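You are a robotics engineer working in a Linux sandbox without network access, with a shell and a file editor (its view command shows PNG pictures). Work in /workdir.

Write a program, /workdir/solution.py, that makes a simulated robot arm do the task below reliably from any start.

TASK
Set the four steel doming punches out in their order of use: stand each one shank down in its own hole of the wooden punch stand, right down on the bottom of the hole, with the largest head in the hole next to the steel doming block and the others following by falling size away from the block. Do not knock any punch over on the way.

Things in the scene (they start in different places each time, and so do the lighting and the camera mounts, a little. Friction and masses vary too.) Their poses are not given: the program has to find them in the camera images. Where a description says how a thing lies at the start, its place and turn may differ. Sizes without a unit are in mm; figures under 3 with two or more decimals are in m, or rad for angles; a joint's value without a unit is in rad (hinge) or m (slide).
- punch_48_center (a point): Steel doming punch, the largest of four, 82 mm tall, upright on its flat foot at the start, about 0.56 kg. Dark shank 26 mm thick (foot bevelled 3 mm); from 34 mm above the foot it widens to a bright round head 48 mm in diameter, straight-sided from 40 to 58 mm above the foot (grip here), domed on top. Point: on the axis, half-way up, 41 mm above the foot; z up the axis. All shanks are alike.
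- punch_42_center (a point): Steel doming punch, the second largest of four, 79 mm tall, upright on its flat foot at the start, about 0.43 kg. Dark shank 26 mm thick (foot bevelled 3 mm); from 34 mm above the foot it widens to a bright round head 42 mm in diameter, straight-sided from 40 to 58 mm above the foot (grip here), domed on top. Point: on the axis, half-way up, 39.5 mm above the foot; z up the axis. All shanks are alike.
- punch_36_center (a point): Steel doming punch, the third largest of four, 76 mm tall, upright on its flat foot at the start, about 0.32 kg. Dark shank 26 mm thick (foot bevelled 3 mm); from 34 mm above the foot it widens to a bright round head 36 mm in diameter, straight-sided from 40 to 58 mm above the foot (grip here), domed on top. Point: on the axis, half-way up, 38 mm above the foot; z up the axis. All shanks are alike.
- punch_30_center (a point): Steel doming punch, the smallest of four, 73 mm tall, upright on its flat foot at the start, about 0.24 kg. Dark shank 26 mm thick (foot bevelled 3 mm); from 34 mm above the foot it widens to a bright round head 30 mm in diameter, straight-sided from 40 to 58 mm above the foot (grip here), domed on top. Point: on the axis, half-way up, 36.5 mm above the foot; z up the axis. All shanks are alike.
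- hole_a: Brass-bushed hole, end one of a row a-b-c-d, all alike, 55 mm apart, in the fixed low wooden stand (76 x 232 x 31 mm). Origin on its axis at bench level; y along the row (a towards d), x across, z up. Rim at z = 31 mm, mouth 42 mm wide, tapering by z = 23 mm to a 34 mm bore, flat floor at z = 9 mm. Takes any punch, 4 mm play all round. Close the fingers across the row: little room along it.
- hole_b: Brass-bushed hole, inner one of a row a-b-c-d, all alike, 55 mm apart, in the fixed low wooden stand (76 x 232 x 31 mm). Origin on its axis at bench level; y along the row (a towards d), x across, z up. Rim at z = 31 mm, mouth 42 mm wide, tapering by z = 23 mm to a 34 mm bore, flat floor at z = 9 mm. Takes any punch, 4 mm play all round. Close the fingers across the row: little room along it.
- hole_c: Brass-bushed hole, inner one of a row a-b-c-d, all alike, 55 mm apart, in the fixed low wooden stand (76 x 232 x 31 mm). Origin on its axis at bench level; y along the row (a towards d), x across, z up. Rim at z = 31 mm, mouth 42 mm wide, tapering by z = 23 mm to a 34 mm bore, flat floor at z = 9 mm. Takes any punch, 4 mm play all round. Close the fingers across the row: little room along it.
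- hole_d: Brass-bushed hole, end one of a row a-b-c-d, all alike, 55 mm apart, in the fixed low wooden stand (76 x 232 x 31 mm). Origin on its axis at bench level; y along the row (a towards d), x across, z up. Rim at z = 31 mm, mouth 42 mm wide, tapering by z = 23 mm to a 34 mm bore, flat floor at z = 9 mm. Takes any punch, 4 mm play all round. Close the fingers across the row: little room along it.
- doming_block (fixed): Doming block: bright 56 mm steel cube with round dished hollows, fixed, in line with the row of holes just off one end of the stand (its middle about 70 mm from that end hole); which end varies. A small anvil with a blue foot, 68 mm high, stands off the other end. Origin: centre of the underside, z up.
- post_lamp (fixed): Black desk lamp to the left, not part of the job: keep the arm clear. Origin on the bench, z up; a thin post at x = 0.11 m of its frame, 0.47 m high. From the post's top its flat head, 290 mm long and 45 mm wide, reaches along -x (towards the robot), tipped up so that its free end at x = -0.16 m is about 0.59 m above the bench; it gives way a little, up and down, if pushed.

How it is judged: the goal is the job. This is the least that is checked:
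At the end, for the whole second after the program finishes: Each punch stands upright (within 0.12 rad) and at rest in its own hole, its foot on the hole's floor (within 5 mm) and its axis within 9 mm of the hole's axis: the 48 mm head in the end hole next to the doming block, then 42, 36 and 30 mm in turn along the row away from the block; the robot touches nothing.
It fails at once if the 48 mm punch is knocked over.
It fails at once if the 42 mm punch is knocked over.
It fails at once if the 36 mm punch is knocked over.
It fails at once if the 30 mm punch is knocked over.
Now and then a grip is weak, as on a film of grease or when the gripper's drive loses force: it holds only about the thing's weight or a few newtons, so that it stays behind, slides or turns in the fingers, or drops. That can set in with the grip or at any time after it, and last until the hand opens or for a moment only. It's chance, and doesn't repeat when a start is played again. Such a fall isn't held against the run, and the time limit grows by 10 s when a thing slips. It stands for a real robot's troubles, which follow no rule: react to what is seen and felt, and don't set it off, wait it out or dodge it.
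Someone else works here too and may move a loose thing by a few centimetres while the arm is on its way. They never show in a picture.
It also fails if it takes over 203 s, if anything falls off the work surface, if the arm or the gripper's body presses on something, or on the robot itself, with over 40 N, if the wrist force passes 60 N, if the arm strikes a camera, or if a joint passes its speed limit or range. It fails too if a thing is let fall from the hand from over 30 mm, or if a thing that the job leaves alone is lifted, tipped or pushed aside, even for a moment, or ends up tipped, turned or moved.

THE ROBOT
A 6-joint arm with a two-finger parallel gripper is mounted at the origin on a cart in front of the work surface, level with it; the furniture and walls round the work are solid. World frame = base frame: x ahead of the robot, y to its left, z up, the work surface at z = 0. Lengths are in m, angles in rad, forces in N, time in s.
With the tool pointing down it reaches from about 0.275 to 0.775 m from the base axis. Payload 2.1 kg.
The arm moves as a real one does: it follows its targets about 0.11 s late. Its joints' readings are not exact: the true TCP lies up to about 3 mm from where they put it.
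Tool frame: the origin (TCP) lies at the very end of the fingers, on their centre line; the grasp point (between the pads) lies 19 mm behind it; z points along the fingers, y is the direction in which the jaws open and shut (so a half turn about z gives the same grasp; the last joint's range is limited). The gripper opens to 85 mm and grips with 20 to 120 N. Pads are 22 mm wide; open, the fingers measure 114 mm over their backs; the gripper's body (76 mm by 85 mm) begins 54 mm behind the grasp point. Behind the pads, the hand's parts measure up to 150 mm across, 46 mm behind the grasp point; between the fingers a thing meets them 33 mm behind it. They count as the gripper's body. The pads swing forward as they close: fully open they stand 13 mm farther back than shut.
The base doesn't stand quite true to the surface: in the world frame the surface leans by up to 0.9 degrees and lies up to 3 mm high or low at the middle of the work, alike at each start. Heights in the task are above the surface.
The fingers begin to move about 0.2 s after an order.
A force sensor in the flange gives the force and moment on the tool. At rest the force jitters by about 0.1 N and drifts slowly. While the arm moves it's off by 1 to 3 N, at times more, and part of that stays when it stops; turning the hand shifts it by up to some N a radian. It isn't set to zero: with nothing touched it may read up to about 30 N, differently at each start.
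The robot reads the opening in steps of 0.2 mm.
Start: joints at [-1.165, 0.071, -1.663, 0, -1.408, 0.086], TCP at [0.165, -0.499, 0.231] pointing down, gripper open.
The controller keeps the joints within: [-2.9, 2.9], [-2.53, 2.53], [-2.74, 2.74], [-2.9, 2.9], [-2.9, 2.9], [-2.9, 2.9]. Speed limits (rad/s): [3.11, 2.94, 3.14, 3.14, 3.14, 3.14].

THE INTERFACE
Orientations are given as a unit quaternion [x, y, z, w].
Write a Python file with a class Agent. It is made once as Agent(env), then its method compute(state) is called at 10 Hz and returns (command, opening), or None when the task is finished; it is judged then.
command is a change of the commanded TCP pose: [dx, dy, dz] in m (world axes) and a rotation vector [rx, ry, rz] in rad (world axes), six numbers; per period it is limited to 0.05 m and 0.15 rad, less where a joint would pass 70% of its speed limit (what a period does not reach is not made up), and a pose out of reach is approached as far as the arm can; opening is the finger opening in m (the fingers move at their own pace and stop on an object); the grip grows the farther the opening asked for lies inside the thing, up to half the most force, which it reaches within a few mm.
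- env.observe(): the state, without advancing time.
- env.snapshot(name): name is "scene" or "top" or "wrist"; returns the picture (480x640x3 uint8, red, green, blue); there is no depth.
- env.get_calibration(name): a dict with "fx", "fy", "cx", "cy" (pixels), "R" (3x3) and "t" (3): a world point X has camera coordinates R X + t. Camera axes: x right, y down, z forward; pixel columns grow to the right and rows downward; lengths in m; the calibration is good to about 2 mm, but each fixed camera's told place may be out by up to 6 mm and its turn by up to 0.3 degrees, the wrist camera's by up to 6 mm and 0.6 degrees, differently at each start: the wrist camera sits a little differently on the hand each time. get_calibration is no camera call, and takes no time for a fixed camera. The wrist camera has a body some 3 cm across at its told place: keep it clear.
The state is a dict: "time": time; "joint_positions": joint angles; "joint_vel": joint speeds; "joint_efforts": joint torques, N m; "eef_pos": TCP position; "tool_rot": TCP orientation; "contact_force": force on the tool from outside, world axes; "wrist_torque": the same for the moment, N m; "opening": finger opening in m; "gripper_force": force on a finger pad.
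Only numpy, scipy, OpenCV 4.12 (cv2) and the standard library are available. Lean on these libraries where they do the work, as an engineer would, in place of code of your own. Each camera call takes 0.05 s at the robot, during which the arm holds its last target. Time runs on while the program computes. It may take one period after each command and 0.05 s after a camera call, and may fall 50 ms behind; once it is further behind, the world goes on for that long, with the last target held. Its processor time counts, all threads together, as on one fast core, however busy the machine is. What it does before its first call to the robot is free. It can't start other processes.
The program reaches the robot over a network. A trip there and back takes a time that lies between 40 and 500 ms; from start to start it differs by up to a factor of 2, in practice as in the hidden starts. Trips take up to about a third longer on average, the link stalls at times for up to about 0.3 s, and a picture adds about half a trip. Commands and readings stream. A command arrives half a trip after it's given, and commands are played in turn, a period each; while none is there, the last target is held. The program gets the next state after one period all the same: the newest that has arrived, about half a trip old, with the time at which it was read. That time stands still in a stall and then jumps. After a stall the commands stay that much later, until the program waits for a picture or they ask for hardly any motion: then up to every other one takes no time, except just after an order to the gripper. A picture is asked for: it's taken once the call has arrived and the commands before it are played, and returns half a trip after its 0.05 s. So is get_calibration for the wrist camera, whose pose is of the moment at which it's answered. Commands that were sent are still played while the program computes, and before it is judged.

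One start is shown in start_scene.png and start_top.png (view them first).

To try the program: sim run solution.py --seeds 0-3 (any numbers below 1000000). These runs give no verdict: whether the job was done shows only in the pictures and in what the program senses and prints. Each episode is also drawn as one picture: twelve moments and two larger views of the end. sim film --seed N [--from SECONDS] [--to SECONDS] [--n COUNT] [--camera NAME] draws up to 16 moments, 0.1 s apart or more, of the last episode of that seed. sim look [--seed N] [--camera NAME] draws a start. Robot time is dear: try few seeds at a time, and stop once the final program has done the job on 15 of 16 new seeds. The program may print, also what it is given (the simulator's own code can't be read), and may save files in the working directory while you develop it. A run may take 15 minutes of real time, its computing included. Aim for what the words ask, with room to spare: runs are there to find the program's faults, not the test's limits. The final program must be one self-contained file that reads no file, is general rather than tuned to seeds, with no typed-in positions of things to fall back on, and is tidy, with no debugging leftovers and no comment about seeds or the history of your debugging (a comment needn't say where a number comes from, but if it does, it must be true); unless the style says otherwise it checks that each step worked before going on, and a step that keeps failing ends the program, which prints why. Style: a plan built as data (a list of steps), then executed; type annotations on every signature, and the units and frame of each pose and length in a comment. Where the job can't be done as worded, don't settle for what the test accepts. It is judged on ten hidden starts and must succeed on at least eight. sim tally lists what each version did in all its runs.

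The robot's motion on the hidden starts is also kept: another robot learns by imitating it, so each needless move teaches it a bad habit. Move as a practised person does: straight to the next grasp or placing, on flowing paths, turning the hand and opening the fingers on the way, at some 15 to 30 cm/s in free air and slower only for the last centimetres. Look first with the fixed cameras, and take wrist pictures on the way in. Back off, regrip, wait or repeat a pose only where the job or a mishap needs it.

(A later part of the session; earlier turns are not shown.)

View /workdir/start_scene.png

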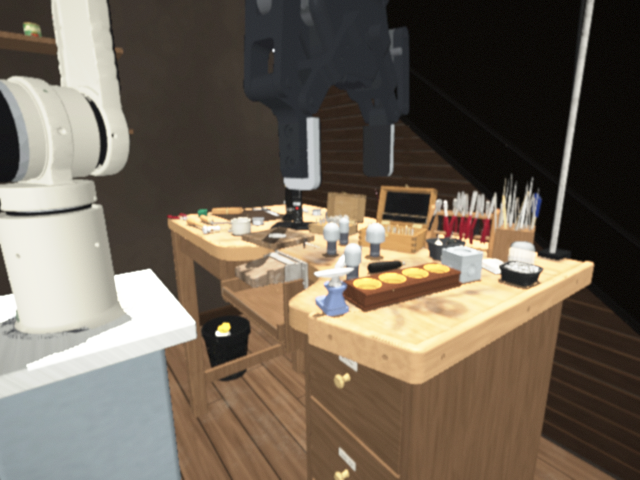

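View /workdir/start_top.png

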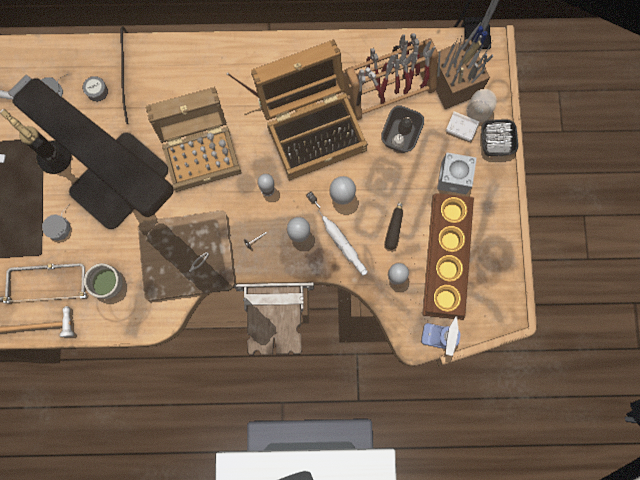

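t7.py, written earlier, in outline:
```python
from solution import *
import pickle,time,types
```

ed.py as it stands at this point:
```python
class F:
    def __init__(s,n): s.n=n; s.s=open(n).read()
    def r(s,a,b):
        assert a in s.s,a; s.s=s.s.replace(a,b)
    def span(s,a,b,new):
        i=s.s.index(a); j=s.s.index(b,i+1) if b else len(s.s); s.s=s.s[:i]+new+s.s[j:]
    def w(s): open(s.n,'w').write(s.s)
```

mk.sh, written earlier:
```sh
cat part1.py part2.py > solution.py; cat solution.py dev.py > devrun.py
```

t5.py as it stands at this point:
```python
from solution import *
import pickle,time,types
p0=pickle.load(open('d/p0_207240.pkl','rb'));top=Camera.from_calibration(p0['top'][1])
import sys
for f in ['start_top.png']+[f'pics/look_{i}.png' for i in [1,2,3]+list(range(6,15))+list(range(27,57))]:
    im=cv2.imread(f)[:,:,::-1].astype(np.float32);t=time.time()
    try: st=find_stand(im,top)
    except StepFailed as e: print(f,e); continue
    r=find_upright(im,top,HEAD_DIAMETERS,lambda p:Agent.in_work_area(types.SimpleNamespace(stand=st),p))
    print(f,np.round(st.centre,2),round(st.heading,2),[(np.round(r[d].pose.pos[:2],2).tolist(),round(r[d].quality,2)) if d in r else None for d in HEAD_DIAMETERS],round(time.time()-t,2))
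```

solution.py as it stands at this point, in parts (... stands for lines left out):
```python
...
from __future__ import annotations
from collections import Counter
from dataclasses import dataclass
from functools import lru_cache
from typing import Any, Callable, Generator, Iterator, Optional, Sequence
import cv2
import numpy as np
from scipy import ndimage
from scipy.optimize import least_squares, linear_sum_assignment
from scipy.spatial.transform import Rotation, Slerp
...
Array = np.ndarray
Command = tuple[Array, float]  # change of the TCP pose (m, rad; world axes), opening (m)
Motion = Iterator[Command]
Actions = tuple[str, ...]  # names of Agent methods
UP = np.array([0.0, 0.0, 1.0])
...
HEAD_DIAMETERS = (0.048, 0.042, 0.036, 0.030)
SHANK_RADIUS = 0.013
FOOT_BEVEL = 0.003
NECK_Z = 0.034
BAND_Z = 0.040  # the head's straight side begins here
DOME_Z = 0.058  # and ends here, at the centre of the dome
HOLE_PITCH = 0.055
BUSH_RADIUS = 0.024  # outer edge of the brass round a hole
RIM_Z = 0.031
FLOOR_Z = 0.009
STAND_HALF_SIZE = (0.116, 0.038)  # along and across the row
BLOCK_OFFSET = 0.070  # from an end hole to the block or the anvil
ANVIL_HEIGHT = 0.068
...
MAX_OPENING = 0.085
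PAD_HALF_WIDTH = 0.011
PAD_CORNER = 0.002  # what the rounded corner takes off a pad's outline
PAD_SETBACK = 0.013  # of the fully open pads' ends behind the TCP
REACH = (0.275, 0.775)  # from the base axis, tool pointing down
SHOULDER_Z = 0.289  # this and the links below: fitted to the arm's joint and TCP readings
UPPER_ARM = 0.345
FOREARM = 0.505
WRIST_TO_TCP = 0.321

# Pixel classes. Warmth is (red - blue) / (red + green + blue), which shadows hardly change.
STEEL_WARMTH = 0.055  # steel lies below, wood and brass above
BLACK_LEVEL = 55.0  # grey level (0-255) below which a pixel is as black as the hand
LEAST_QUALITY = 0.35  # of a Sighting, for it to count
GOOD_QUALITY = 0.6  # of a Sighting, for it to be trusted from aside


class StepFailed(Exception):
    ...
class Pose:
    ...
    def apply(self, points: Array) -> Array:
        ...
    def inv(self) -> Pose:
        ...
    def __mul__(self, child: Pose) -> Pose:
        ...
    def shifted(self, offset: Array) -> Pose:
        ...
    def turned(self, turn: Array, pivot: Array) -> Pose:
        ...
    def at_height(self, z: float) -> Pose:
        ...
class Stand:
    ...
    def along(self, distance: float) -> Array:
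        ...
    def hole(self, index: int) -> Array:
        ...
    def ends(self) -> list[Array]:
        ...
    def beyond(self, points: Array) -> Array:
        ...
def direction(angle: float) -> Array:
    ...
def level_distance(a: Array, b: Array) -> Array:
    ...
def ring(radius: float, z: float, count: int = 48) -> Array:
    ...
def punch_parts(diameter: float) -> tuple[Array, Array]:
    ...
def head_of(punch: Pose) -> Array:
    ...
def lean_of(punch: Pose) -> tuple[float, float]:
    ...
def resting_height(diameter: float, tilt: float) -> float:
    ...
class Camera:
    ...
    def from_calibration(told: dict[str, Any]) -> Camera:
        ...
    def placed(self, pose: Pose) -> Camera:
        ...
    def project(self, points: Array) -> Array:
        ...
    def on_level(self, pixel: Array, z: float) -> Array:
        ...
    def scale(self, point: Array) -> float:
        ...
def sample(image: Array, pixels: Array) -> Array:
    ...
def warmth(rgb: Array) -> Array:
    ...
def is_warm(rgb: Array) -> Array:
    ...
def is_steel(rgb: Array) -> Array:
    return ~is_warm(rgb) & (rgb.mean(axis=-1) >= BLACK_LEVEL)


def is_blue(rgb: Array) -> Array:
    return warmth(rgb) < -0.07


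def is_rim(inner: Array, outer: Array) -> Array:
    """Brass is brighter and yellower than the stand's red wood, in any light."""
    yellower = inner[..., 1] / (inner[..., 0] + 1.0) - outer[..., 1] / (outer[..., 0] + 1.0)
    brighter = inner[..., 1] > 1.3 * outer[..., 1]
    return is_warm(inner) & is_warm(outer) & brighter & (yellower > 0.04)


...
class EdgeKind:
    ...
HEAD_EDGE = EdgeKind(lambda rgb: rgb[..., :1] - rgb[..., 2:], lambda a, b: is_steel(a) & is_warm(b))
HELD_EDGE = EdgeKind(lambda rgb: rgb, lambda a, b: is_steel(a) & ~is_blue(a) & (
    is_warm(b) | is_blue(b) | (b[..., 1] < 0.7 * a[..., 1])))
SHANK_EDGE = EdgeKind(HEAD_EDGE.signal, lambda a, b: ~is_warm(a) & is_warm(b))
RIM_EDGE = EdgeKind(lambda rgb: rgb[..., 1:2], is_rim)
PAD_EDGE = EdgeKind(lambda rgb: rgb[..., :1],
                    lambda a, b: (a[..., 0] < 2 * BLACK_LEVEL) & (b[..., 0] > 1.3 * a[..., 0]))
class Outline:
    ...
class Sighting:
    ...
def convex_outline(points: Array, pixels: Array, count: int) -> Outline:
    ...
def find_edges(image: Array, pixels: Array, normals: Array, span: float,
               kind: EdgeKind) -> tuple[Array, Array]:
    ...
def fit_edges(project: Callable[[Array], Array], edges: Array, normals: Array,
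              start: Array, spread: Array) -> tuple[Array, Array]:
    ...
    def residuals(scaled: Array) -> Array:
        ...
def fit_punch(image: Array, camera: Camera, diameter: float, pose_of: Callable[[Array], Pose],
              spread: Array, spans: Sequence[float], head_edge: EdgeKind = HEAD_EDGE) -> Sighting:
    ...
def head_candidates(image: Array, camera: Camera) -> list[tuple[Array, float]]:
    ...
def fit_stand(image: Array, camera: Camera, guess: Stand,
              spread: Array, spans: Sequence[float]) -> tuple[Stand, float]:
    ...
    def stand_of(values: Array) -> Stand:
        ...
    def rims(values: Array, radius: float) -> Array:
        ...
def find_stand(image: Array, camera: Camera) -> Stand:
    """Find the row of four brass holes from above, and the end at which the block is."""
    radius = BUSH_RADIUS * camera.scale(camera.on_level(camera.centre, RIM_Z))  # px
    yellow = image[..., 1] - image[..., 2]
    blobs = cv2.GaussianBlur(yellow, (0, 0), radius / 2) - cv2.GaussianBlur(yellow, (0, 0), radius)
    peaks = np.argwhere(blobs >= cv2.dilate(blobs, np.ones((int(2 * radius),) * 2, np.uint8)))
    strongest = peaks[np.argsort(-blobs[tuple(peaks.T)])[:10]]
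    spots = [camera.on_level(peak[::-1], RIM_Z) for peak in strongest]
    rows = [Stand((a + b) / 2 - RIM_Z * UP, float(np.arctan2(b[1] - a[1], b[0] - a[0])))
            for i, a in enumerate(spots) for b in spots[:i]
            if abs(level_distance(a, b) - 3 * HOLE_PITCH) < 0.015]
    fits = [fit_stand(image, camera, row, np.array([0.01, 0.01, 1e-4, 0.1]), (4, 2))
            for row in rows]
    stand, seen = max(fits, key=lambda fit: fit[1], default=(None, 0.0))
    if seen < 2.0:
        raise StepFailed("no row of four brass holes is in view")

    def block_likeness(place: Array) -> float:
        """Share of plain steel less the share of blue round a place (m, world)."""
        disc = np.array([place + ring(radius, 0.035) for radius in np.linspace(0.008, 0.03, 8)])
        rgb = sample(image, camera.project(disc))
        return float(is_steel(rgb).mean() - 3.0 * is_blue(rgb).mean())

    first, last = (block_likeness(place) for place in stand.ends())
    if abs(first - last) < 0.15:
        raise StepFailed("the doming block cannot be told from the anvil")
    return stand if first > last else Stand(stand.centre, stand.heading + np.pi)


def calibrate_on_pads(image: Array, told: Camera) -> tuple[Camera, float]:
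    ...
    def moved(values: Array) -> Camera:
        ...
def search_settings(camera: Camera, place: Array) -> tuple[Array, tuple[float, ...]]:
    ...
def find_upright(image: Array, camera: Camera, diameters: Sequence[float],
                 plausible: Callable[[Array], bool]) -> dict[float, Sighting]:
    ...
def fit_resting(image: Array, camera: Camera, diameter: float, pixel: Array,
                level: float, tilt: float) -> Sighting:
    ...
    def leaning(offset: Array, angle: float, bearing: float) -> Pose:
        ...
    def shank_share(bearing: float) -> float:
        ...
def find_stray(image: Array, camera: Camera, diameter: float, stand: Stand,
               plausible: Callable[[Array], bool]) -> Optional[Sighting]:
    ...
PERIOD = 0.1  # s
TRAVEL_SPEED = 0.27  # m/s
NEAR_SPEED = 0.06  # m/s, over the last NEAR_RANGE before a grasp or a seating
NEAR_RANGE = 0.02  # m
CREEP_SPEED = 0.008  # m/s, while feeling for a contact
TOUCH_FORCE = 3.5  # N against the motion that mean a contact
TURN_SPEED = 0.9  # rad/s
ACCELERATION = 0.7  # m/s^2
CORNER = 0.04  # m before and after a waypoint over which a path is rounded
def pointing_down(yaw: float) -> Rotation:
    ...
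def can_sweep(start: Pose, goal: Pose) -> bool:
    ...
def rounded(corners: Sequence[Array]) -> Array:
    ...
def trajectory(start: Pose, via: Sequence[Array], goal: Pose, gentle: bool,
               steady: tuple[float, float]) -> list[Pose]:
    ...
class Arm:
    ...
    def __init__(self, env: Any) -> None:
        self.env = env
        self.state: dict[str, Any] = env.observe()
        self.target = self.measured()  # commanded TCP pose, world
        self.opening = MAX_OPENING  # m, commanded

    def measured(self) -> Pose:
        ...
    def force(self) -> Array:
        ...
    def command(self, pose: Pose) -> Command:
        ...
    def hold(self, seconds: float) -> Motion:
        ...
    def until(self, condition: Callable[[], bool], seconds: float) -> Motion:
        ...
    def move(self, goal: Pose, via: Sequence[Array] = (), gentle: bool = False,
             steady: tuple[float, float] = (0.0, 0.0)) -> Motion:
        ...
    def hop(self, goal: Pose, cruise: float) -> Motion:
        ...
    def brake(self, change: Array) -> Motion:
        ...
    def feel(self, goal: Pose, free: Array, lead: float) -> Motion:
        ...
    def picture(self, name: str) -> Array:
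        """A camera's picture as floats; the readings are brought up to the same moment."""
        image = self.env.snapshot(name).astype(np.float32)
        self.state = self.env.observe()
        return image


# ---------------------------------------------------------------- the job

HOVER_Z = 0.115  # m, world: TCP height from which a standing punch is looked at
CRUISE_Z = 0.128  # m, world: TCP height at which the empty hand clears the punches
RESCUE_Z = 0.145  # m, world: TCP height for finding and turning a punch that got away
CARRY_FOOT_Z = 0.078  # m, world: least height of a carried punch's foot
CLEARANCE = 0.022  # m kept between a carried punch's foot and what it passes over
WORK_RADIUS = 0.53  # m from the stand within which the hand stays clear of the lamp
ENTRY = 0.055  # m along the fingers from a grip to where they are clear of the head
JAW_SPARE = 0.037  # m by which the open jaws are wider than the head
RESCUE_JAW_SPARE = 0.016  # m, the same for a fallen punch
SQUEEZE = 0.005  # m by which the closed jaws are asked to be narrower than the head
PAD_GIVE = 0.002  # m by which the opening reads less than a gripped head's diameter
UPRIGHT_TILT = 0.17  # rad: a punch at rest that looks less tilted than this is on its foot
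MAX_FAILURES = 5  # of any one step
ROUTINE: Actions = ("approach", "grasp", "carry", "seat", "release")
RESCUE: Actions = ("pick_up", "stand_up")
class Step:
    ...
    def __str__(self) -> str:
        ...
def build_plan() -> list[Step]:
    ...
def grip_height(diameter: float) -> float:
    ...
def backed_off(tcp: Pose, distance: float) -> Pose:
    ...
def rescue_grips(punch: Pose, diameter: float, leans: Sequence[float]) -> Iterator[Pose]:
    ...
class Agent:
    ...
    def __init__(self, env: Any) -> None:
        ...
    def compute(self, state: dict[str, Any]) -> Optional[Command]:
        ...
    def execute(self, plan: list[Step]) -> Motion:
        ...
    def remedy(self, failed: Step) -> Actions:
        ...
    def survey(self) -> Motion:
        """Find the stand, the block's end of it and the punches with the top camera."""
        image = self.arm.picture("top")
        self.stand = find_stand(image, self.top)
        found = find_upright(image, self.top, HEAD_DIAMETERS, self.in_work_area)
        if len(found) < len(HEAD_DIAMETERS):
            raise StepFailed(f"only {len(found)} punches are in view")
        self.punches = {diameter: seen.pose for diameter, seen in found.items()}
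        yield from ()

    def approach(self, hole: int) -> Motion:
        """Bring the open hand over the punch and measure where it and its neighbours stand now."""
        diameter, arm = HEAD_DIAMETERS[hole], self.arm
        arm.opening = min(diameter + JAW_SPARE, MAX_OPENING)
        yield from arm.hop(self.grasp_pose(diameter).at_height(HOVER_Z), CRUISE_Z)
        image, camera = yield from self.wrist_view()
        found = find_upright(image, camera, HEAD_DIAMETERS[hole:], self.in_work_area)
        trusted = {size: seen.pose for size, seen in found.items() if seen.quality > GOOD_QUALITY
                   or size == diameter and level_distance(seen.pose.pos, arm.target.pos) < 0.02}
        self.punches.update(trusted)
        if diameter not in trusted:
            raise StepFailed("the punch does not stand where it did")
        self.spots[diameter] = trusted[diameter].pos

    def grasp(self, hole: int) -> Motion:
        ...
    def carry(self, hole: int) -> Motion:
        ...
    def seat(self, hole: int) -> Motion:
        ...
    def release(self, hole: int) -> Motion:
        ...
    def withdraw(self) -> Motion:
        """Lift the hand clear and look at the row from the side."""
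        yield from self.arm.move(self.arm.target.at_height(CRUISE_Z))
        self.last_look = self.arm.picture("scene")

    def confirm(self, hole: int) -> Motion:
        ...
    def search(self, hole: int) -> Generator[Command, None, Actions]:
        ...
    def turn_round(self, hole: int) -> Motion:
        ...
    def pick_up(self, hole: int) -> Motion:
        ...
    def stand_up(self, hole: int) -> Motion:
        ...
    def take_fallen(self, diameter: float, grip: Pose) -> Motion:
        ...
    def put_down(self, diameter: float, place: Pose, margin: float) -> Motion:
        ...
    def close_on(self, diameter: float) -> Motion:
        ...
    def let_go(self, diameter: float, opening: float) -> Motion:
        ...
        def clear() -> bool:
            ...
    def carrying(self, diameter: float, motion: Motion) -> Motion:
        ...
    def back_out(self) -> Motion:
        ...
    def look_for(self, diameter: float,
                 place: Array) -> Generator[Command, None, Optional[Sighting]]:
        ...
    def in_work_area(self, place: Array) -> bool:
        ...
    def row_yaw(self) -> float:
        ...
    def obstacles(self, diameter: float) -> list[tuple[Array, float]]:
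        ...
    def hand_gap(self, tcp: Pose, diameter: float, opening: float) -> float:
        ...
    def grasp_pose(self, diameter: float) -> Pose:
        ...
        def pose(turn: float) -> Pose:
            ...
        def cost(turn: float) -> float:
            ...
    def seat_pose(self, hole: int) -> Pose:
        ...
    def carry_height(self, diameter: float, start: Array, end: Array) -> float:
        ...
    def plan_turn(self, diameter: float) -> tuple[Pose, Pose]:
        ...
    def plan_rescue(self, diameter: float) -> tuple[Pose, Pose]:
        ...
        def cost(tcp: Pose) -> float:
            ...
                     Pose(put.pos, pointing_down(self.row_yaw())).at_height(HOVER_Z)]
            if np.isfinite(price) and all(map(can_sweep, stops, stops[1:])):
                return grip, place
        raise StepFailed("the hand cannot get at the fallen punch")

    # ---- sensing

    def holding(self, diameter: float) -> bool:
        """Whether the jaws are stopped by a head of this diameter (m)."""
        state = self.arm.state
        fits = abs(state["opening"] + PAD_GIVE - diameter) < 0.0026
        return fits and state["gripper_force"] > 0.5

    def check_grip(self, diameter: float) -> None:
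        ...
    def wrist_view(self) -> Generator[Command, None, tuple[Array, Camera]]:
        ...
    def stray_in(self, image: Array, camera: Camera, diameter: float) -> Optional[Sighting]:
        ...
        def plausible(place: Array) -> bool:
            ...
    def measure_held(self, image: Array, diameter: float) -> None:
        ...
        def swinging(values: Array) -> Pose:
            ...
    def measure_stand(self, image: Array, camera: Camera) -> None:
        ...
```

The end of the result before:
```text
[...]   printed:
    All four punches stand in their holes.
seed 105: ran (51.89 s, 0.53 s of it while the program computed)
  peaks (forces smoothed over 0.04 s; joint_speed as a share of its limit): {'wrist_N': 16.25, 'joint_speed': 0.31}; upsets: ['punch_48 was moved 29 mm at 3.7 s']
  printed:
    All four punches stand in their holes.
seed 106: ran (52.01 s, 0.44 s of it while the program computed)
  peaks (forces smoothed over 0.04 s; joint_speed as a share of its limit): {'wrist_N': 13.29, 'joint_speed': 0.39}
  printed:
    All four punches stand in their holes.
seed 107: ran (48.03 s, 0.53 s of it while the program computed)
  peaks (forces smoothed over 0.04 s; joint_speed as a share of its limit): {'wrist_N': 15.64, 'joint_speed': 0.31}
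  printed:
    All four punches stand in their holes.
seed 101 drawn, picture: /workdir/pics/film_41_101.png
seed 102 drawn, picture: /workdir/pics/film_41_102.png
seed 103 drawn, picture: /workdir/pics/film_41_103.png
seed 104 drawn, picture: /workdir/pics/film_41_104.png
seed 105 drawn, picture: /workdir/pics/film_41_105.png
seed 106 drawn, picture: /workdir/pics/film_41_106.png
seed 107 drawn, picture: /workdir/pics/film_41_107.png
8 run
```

```bash
cd /workdir; mkdir -p tops; for s in $(seq 100 107) $(seq 300 400); do cp $(sim look --seed $s --camera top | grep -o '/work.*png') tops/$s.png; done; for i in 1 2 3 $(seq 6 14) $(seq 27 56); do cp pics/look_$i.png tops/l$i.png; done
cat > t9.py <<'E'
import solution,inspect,glob,pickle,types
exec(inspect.getsource(solution.find_stand).replace('raise StepFailed("the doming','print("the doming'),solution.__dict__)
from solution import *
np.set_printoptions(precision=3,suppress=True,linewidth=200)
top=Camera.from_calibration(pickle.load(open('d/p0_207240.pkl','rb'))['top'][1]);T=[];N=[];C=[]
for f in sorted(glob.glob('tops/*')):
    b=cv2.imread(f);im=b[:,:,::-1].astype(np.float32)
    try: st=find_stand(im,top)
    except StepFailed as e: print(f,e); continue
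    r=find_upright(im,top,HEAD_DIAMETERS,lambda p:Agent.in_work_area(types.SimpleNamespace(stand=st),p))
    if len(r)<4 or min(v.quality for v in r.values())<.6: print(f,{k:(v.pose.pos,round(v.quality,2)) for k,v in r.items()})
    w=np.median(warmth(sample(im,top.project(np.array([v.pose.pos+ring(.008,.06) for v in r.values()])))))
    row=[w]
    for p in st.ends():
        rgb=sample(im,top.project(np.array([p+ring(q,.035) for q in np.linspace(.008,.03,8)]))); row+=[is_steel(rgb).mean(),is_blue(rgb).mean(),np.percentile(warmth(rgb),15)]
    T.append(row);N.append(f);u=top.project(st.ends()[0]+.04*UP).astype(int);C.append(b[u[1]-30:u[1]+30,u[0]-30:u[0]+30])
T=np.array(T);print(T[0]);print(np.percentile(T,[0,3,50,97,100],axis=0));print(np.sort(T[:,3]-T[:,6])[:6])
C+=[C[0]*0]*(-len(C)%19);cv2.imwrite('m1.png',np.vstack([np.hstack(C[i:i+19]) for i in range(0,len(C),19)]))
E
python t9.py
```

View /workdir/m1.png

```text
tops/100.png {0.048: (array([ 0.639, -0.076, -0.   ]), 0.6), 0.03: (array([ 0.583,  0.132, -0.   ]), 0.7), 0.042: (array([ 0.55 ,  0.076, -0.   ]), 0.7), 0.036: (array([ 0.492, -0.16 , -0.   ]), 0.79)}
tops/300.png {0.03: (array([ 0.634, -0.127, -0.   ]), 0.91), 0.036: (array([ 0.605,  0.088, -0.   ]), 0.57), 0.042: (array([ 0.505, -0.02 , -0.   ]), 0.96), 0.048: (array([ 0.499, -0.186, -0.   ]), 0.91)}
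the doming block cannot be told from the anvil
the doming block cannot be told from the anvil
tops/317.png {0.03: (array([ 0.561, -0.117,  0.   ]), 0.59), 0.036: (array([0.519, 0.053, 0.   ]), 0.55)}
tops/382.png {0.036: (array([ 0.621,  0.117, -0.   ]), 0.83), 0.03: (array([ 0.564, -0.128,  0.   ]), 0.55), 0.042: (array([ 0.422, -0.146, -0.   ]), 0.94)}
[ 0.042  0.891  0.     0.028  0.737  0.003 -0.048]
[[-0.014  0.891  0.    -0.018  0.531  0.    -0.108]
 [-0.008  0.939  0.    -0.013  0.732  0.    -0.105]
 [ 0.011  0.979  0.     0.006  0.812  0.346 -0.078]
 [ 0.046  1.     0.     0.031  0.848  0.525 -0.038]
 [ 0.053  1.     0.     0.046  0.859  0.565 -0.021]]
[0.031 0.041 0.044 0.047 0.048 0.056]
```

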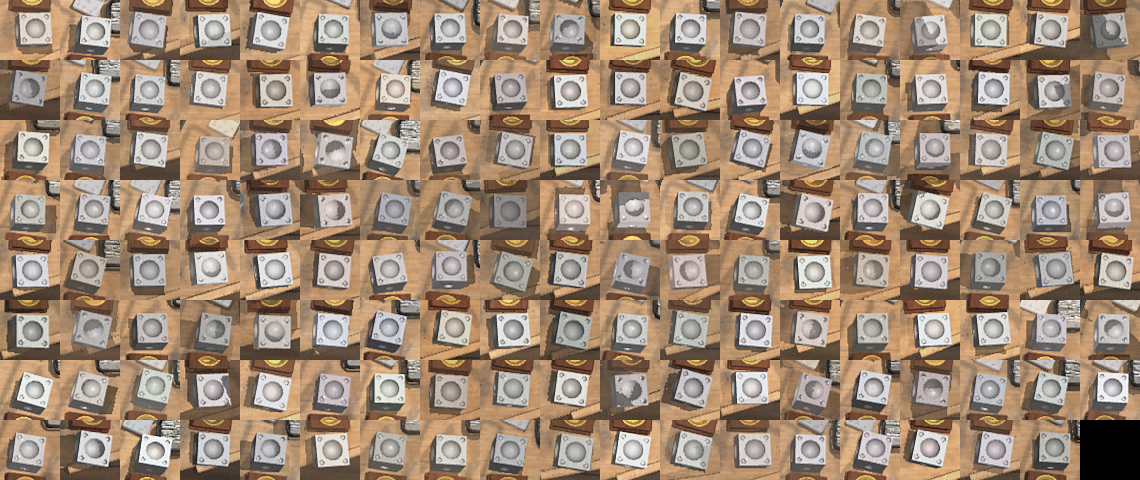

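```bash
cd /workdir; cat > t10.py <<'E'
from t7 import *
import glob
np.set_printoptions(precision=3)
for f in glob.glob('d/r*.pkl'):
    a,pics=agent(f[3:-4]); h=head_of(a.punches[.048])
    disc=lambda R:np.array([h+ring(r,0) for r in R*np.sqrt(np.linspace(0.02,1,25))])
    tw=np.median(warmth(sample(pics[0][1].astype(np.float32),a.top.project(disc(.015)))))
    a.arm.state=pics[1][2];cam=a.wrist.placed(a.arm.measured()*a.wrist.pose);im=pics[1][1].astype(np.float32)
    rgb=sample(im,cam.project(disc(.06)));w=warmth(rgb[rgb.mean(-1)>55])
    print(f,'%.3f'%tw,np.percentile(w,[1,8,14,22,30,60,95]))
E
python t10.py; L=""; for s in 100 317 382; do for c in wrist scene; do L="$L $(sim look --seed $s --camera $c | grep -o '/work.*png')"; done; done; python - $L <<'E'
import sys,cv2,numpy as np
from solution import *
O=[]
for f in sys.argv[1:]:
    b=cv2.imread(f);w=warmth(b[:,:,::-1].astype(np.float32));m=b.copy();m[(w>.04)&(w<.083)]=(255,0,255);m[(w>.055)&(w<.083)]=(0,255,0);O.append(m)
cv2.imwrite('m1.png',np.vstack([np.hstack(O[::2]),np.hstack(O[1::2])]))
E
```

View /workdir/m1.png

```text
d/r164463.pkl 0.019 [0.014 0.016 0.018 0.114 0.129 0.153 0.185]
d/r247054.pkl 0.007 [0.008 0.011 0.013 0.061 0.115 0.141 0.184]
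d/r254152.pkl 0.010 [0.015 0.017 0.019 0.085 0.13  0.148 0.174]
d/r478293.pkl 0.012 [-0.001  0.014  0.016  0.019  0.047  0.158  0.183]
d/r250341.pkl 0.026 [-0.     0.005  0.007  0.012  0.022  0.138  0.185]
d/r204858.pkl 0.007 [0.012 0.017 0.022 0.133 0.143 0.155 0.178]
d/r104606.pkl 0.024 [0.017 0.022 0.024 0.026 0.027 0.158 0.196]
d/r141200.pkl 0.008 [0.005 0.007 0.012 0.123 0.14  0.157 0.18 ]
d/r272767.pkl 0.025 [0.008 0.024 0.026 0.034 0.054 0.155 0.199]
d/r207240.pkl 0.008 [-0.002  0.001  0.003  0.099  0.119  0.139  0.17 ]
d/r499999.pkl 0.003 [-0.001  0.001  0.002  0.102  0.117  0.14   0.171]
d/r380063.pkl 0.009 [-0.011  0.012  0.014  0.023  0.09   0.146  0.195]
d/r204228.pkl 0.016 [-0.007  0.007  0.015  0.019  0.031  0.157  0.183]
d/r283264.pkl 0.013 [0.015 0.023 0.03  0.061 0.147 0.163 0.18 ]
d/r527552.pkl 0.008 [0.005 0.007 0.008 0.112 0.128 0.152 0.171]
d/r381033.pkl 0.011 [0.007 0.012 0.013 0.015 0.039 0.154 0.195]
```

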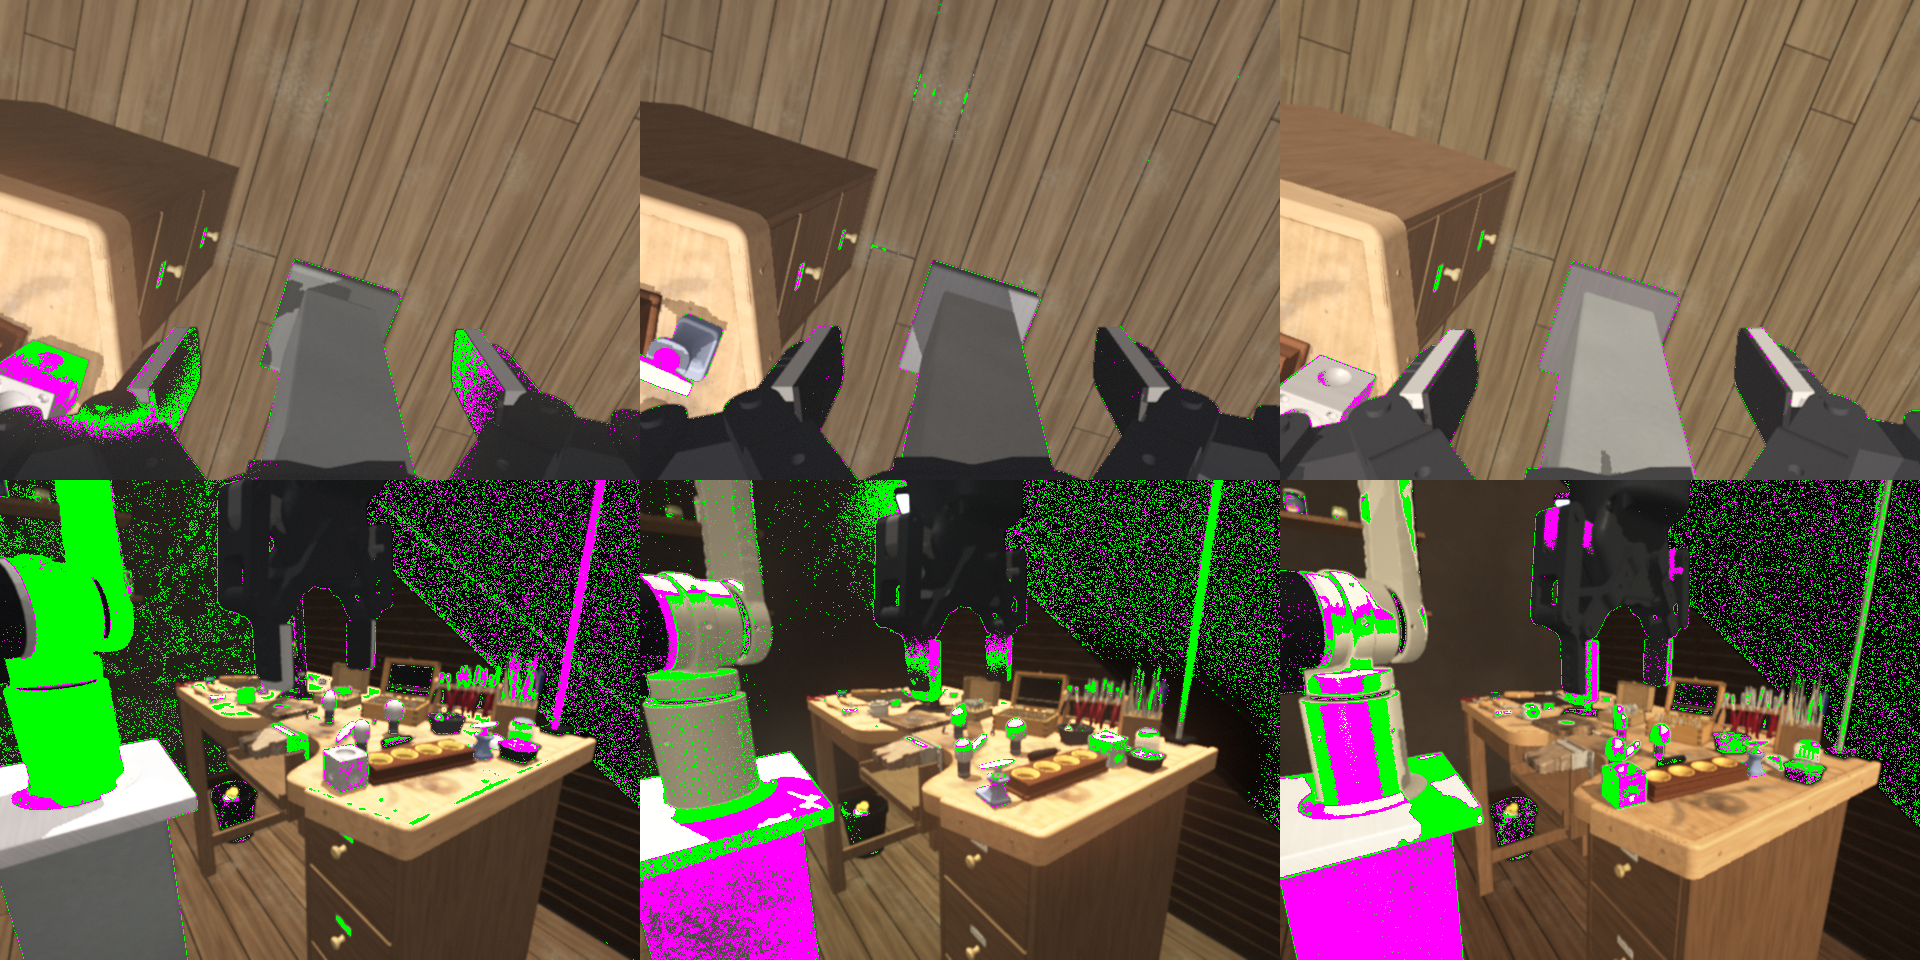

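```bash
cd /workdir; python - <<'E'
from ed import F
f=F('part1.py')
f.r("warmth(rgb) < -0.07","warmth(rgb) < -0.045")
f.r("# steel lies below, wood and brass above","# once white-balanced, steel lies below, wood and brass above")
f.r('''def is_rim(''','''def coolest(image: Array, camera: Camera, place: Array, radius: float) -> float:
    """Warmth of the coolest part, black aside, of a level disc (m) round a place (m, world)."""
    disc = np.array([place + ring(r, 0.0) for r in radius * np.sqrt(np.linspace(0.02, 1.0, 25))])
    rgb = sample(image, camera.project(disc))
    lit = rgb[rgb.mean(axis=-1) >= BLACK_LEVEL]
    return float(np.percentile(warmth(lit), 8)) if len(lit) else 0.0


def is_rim(''')
f.span("    def block_likeness","        raise StepFailed(\"the doming",'''    # The anvil's blue foot is cooler than anything on the block.
    first, last = (coolest(image, camera, place + 0.03 * UP, 0.028) for place in stand.ends())
    if abs(first - last) < 0.01:
''')
f.r('''is in view")

    # The anvil''','''is in view")
    # The anvil''')
f.w()
f=F('part2.py')
f.r('''# m, commanded
''','''# m, commanded
        self.gains: dict[str, Array] = {}  # white balance by camera name
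''')
f.r('''        """A camera's picture as floats;''','''        """A camera's balanced picture;''')
f.r("snapshot(name).astype(np.float32)","snapshot(name).astype(np.float32) * self.gains.get(name, 1.0)")
f.r('''        self.state = self.env.observe()
        return image
''','''        self.state = self.env.observe()
        return image

    def balance(self, name: str, image: Array, steel_warmth: float) -> Array:
        """Set a camera's white balance so that steel looks grey, and apply it to the picture."""
        cast = 1.5 * np.clip(steel_warmth, -0.03, 0.07)
        self.gains[name] = np.float32([1.0 - cast, 1.0, 1.0 + cast])
        return image * self.gains[name]
''')
f.r('''        self.stand = find_stand(image, self.top)
''','''        self.stand = find_stand(image, self.top)
        image = self.arm.balance("top", image, self.block_warmth(image, self.top))
''')
f.r('''        found = find_upright(image, camera, HEAD_DIAMETERS[hole:]''','''        if "wrist" not in arm.gains:
            head_warmth = coolest(image, camera, head_of(self.punches[diameter]), 0.06)
            image = arm.balance("wrist", image, head_warmth)
        found = find_upright(image, camera, HEAD_DIAMETERS[hole:]''')
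f.r('''        self.last_look = self.arm.picture("scene")
''','''        image = self.arm.picture("scene")
        if self.last_look is None:
            image = self.arm.balance("scene", image, self.block_warmth(image, self.scene))
        self.last_look = image
''')
f.r('''    def holding(''','''    def block_warmth(self, image: Array, camera: Camera) -> float:
        """Warmth of the doming block's steel in a fixed camera's picture."""
        return coolest(image, camera, self.stand.ends()[0] + 0.045 * UP, 0.018)

    def holding(''')
f.r("# m from the stand within which the hand stays clear of the lamp","# m from the stand within which a leaning hand is kept, away from the lamp")
f.w()
E
sh mk.sh; awk 'length>100{print FNR": "$0}' solution.py; cat > t9.py <<'E'
from t7 import *
import glob
np.set_printoptions(precision=3)
cal={n:p0[n][1] for n in('top','scene','wrist')};Q=[];M=[];C=[]
for f in sorted(glob.glob('tops/*')):
    b=cv2.imread(f);im=b[:,:,::-1]
    a=Agent(types.SimpleNamespace(observe=lambda:p0['st'],get_calibration=cal.get,snapshot=lambda n:im))
    try: list(a.survey())
    except StepFailed as e: print(f,e); continue
    im=a.arm.picture('top'); r=find_upright(im,a.top,HEAD_DIAMETERS,a.in_work_area); Q.append([r[d].quality for d in HEAD_DIAMETERS])
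    H=head_candidates(im,a.top); sz=[min(H,key=lambda h:level_distance(h[0],r[d].pose.pos))[1] for d in HEAD_DIAMETERS]
    if np.diff(sz).max()>-.002: print(f,np.array(sz),np.array(Q[-1]))
    M.append(np.subtract(*[coolest(im,a.top,p+.03*UP,.028) for p in a.stand.ends()]))
print(len(Q),np.min(Q,0),np.sort(M)[:4])
E
python t9.py && sim run devrun.py --seeds 100,317,382 | grep -v drawn
```

```text
151 [0.848 0.758 0.786 0.774] [0.043 0.045 0.047 0.048]
seed 100: ran (59.58 s, 0.43 s of it while the program computed)
  peaks (forces smoothed over 0.04 s; joint_speed as a share of its limit): {'wrist_N': 11.78, 'joint_speed': 0.39}
  printed:
    id 47615
      up 48:[ 624.  -132.1   -0. ] 0.98 30:[590.8  83.2   0. ] 0.98 42:[550.5  30.9   0. ] 0.97 36:[ 465.6 -199.3    0. ] 0.95
      up 48:[ 623.2 -124.1    0.7] 0.89
      held [-0.5  0.  37.7] [ 0.3  0.  36.7] stand [ 517.1 -287.9    2.7] 6.095 q0.96
      seat short 1.0 t 1.5 [-0.2  3.3 15.7]
      up 30:[590.7  90.5  -0.4] 0.95 42:[550.1  37.8   1. ] 0.96
      held [-0.5  0.  34.7] [ 0.1 -0.  34.4] stand [ 517.3 -288.4    3.7] 6.096 q0.96
      seat short -0.5 t 2.1 [-0.7  1.1 10.3]
      up 36:[ 464.1 -190.     1.4] 0.90
    28.6 s: carry (36 mm punch) failed: the punch has slipped out of the hand
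      up 36:[ 462.5 -191.1    1.6] 0.89
      stray 30.6 (array([ 462.5, -191.1,   59.6]), array([0., 0.]), 0.89)
    34.5 s: carry (36 mm punch) failed: the punch has slipped out of the hand
      up 36:[ 460.9 -192.1    1.6] 0.89
      stray 36.4 (array([ 460.9, -192.1,   59.6]), array([0., 0.]), 0.89)
      held [-0.6  0.  32.5] [-0.1  0.  31.2] stand [ 517.6 -288.9    3.7] 6.096 q0.96
      seat short -1.0 t 2.2 [ 1.1 -0.1  6.3]
      up 30:[590.4  89.9  -0.4] 0.92
      held [-0.3  0.  32.5] [ 0.1  0.  31.9] stand [ 517.4 -289.1    3.7] 6.096 q0.96
      seat short -1.8 t 2.7 [0.  1.7 7.9]
    All four punches stand in their holes.
seed 317: ran (53.1 s, 0.39 s of it while the program computed)
  peaks (forces smoothed over 0.04 s; joint_speed as a share of its limit): {'wrist_N': 16.35, 'joint_speed': 0.33}; upsets: ['punch_48 was moved 32 mm at 3.6 s']
  printed:
    id 599639
      up 30:[586.9  79.5   0. ] 0.98 48:[ 561.2 -160.6    0. ] 0.95 42:[525.7  14.3   0. ] 0.95 36:[ 389.6 -194.1    0. ] 0.97
      up 48:[ 569.1 -129.2    1.2] 0.94
      held [-0.5  0.  37.7] [ 1.1  0.1 37.1] stand [ 522.  -306.1    4.3] 3.123 q0.94
      seat short -2.0 t 3.5 [0.4 0.8 5.1]
      up 30:[581.8  78.9  -2.3] 0.83 42:[520.2  12.7   0.7] 0.93
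      held [-0.4 -0.  34.6] [ 0.9  0.1 34. ] stand [ 521.9 -306.     2.3] 3.123 q0.94
      seat short 0.2 t 1.8 [-0.7  2.  11.7]
      up 36:[ 383.2 -192.9    0.7] 0.87
      held [-0.1 -0.  32.3] [ 1.9  0.1 30. ] stand [ 521.9 -305.7    2.3] 3.120 q0.94
      seat short 0.4 t 1.8 [-0.9  2.5 15.9]
      up 30:[581.   77.5  -3.3] 0.85
      held [-0.2 -0.  32.4] [ 1.6  0.1 29.2] stand [ 521.7 -305.3    2.3] 3.121 q0.94
      seat short 0.7 t 1.8 [-2.1  1.1 20.2]
    All four punches stand in their holes.
seed 382: ran (52.33 s, 0.41 s of it while the program computed)
  peaks (forces smoothed over 0.04 s; joint_speed as a share of its limit): {'wrist_N': 15.89, 'joint_speed': 0.35}
  printed:
    id 391181
      up 36:[609.4 101.7   0. ] 0.95 30:[559.5  16.3   0. ] 0.92 48:[ 552. -138.   -0.] 0.97 42:[ 407.7 -165.3   -0. ] 0.99
      up 48:[ 551.4 -133.4    1. ] 0.96
      held [-0.2 -0.  37.4] [ 0.8  0.1 36.9] stand [ 506.2 -271.8    1.8] 6.176 q0.97
      seat short 1.5 t 1.7 [-1.2  4.  18.4]
      up 42:[ 405.3 -161.7    1.7] 0.95
      held [-0.2 -0.  34.7] [ 0.9  0.  33.9] stand [ 506.6 -273.     3.3] 6.170 q0.97
      seat short -0.1 t 2.4 [-0.7  0.5  5.7]
      up 36:[609.4 104.6  -1.1] 0.87
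      held [-0.1  0.  32.3] [ 0.8  0.1 31.4] stand [ 507.2 -273.3    3.3] 6.171 q0.97
      seat short -0.9 t 2.6 [0.1 0.8 9.7]
      up 30:[559.1  19.1   0.4] 0.81
      held [-0.4 -0.  32.6] [ 0.5  0.1 32.2] stand [ 507.4 -273.5    3.3] 6.170 q0.97
      seat short -1.4 t 3.1 [ 0.4 -0.3  4.4]
    All four punches stand in their holes.
3 run
```

```bash
cd /workdir; sim run solution.py --seeds 500-507 | grep -v "drawn\|printed"; sim run solution.py --seeds 508-515 | grep -v "drawn\|printed"; python - <<'E'
import glob,cv2,numpy as np
O=[]
for s in range(500,516):
    b=cv2.imread(glob.glob(f'pics/film_*_{s}.png')[0])
    O.append(np.hstack([cv2.resize(b[530:620,1020:1170],(400,240),interpolation=cv2.INTER_CUBIC),cv2.resize(b[675:,100:500],(213,240))]))
O+=[O[0]*0]*2
cv2.imwrite('m1.png',np.vstack([np.hstack(O[i:i+3]) for i in range(0,18,3)]))
E
```

View /workdir/m1.png

```text
seed 500: ran (46.43 s, 0.47 s of it while the program computed)
  peaks (forces smoothed over 0.04 s; joint_speed as a share of its limit): {'wrist_N': 13.86, 'joint_speed': 0.4}; upsets: ['punch_48 was moved 22 mm at 3.5 s']
    All four punches stand in their holes.
seed 501: ran (45.35 s, 0.43 s of it while the program computed)
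  peaks (forces smoothed over 0.04 s; joint_speed as a share of its limit): {'wrist_N': 13.8, 'joint_speed': 0.29}
    All four punches stand in their holes.
seed 502: ran (54.03 s, 0.47 s of it while the program computed)
  peaks (forces smoothed over 0.04 s; joint_speed as a share of its limit): {'wrist_N': 17.66, 'joint_speed': 0.39}; upsets: ['punch_48 was moved 20 mm at 4.1 s']
    9.0 s: carry (48 mm punch) failed: the punch has slipped out of the hand
    All four punches stand in their holes.
seed 503: ran (55.93 s, 0.52 s of it while the program computed)
  peaks (forces smoothed over 0.04 s; joint_speed as a share of its limit): {'wrist_N': 16.39, 'joint_speed': 0.34}
    18.9 s: carry (42 mm punch) failed: the punch has slipped out of the hand
    All four punches stand in their holes.
seed 504: ran (55.38 s, 0.56 s of it while the program computed)
  peaks (forces smoothed over 0.04 s; joint_speed as a share of its limit): {'wrist_N': 17.45, 'joint_speed': 0.3}
    29.2 s: carry (36 mm punch) failed: the punch has slipped out of the hand
    All four punches stand in their holes.
seed 505: ran (46.83 s, 0.35 s of it while the program computed)
  peaks (forces smoothed over 0.04 s; joint_speed as a share of its limit): {'wrist_N': 16.46, 'joint_speed': 0.28}
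    All four punches stand in their holes.
seed 506: ran (48.33 s, 0.5 s of it while the program computed)
  peaks (forces smoothed over 0.04 s; joint_speed as a share of its limit): {'wrist_N': 16.07, 'joint_speed': 0.39}; upsets: ['punch_48 was moved 34 mm at 3.7 s']
    All four punches stand in their holes.
seed 507: ran (49.36 s, 0.47 s of it while the program computed)
  peaks (forces smoothed over 0.04 s; joint_speed as a share of its limit): {'wrist_N': 13.23, 'joint_speed': 0.36}
    All four punches stand in their holes.
8 run
seed 508: ran (49.24 s, 0.4 s of it while the program computed)
  peaks (forces smoothed over 0.04 s; joint_speed as a share of its limit): {'wrist_N': 14.6, 'joint_speed': 0.35}; upsets: ['punch_48 was moved 34 mm at 3.7 s']
    All four punches stand in their holes.
seed 509: ran (47.53 s, 0.49 s of it while the program computed)
  peaks (forces smoothed over 0.04 s; joint_speed as a share of its limit): {'wrist_N': 13.73, 'joint_speed': 0.41}
    All four punches stand in their holes.
seed 510: ran (48.18 s, 0.49 s of it while the program computed)
  peaks (forces smoothed over 0.04 s; joint_speed as a share of its limit): {'wrist_N': 16.06, 'joint_speed': 0.36}
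    All four punches stand in their holes.
seed 511: ran (55.35 s, 0.53 s of it while the program computed)
  peaks (forces smoothed over 0.04 s; joint_speed as a share of its limit): {'wrist_N': 59.89, 'joint_speed': 0.3}
    47.4 s: seat (30 mm punch) failed: the punch stopped above the floor of the hole
    All four punches stand in their holes.
seed 512: ran (58.77 s, 1.87 s of it while the program computed)
  peaks (forces smoothed over 0.04 s; joint_speed as a share of its limit): {'wrist_N': 16.06, 'joint_speed': 0.44}
    43.3 s: carry (30 mm punch) failed: the punch has slipped out of the hand
    All four punches stand in their holes.
seed 513: ran (44.92 s, 0.39 s of it while the program computed)
  peaks (forces smoothed over 0.04 s; joint_speed as a share of its limit): {'wrist_N': 15.16, 'joint_speed': 0.36}; upsets: ['punch_48 was moved 31 mm at 2.7 s']
    All four punches stand in their holes.
seed 514: ran (47.96 s, 0.38 s of it while the program computed)
  peaks (forces smoothed over 0.04 s; joint_speed as a share of its limit): {'wrist_N': 13.85, 'joint_speed': 0.41}
    All four punches stand in their holes.
seed 515: ran (52.14 s, 0.51 s of it while the program computed)
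  peaks (forces smoothed over 0.04 s; joint_speed as a share of its limit): {'wrist_N': 13.17, 'joint_speed': 0.41}
    All four punches stand in their holes.
8 run
```

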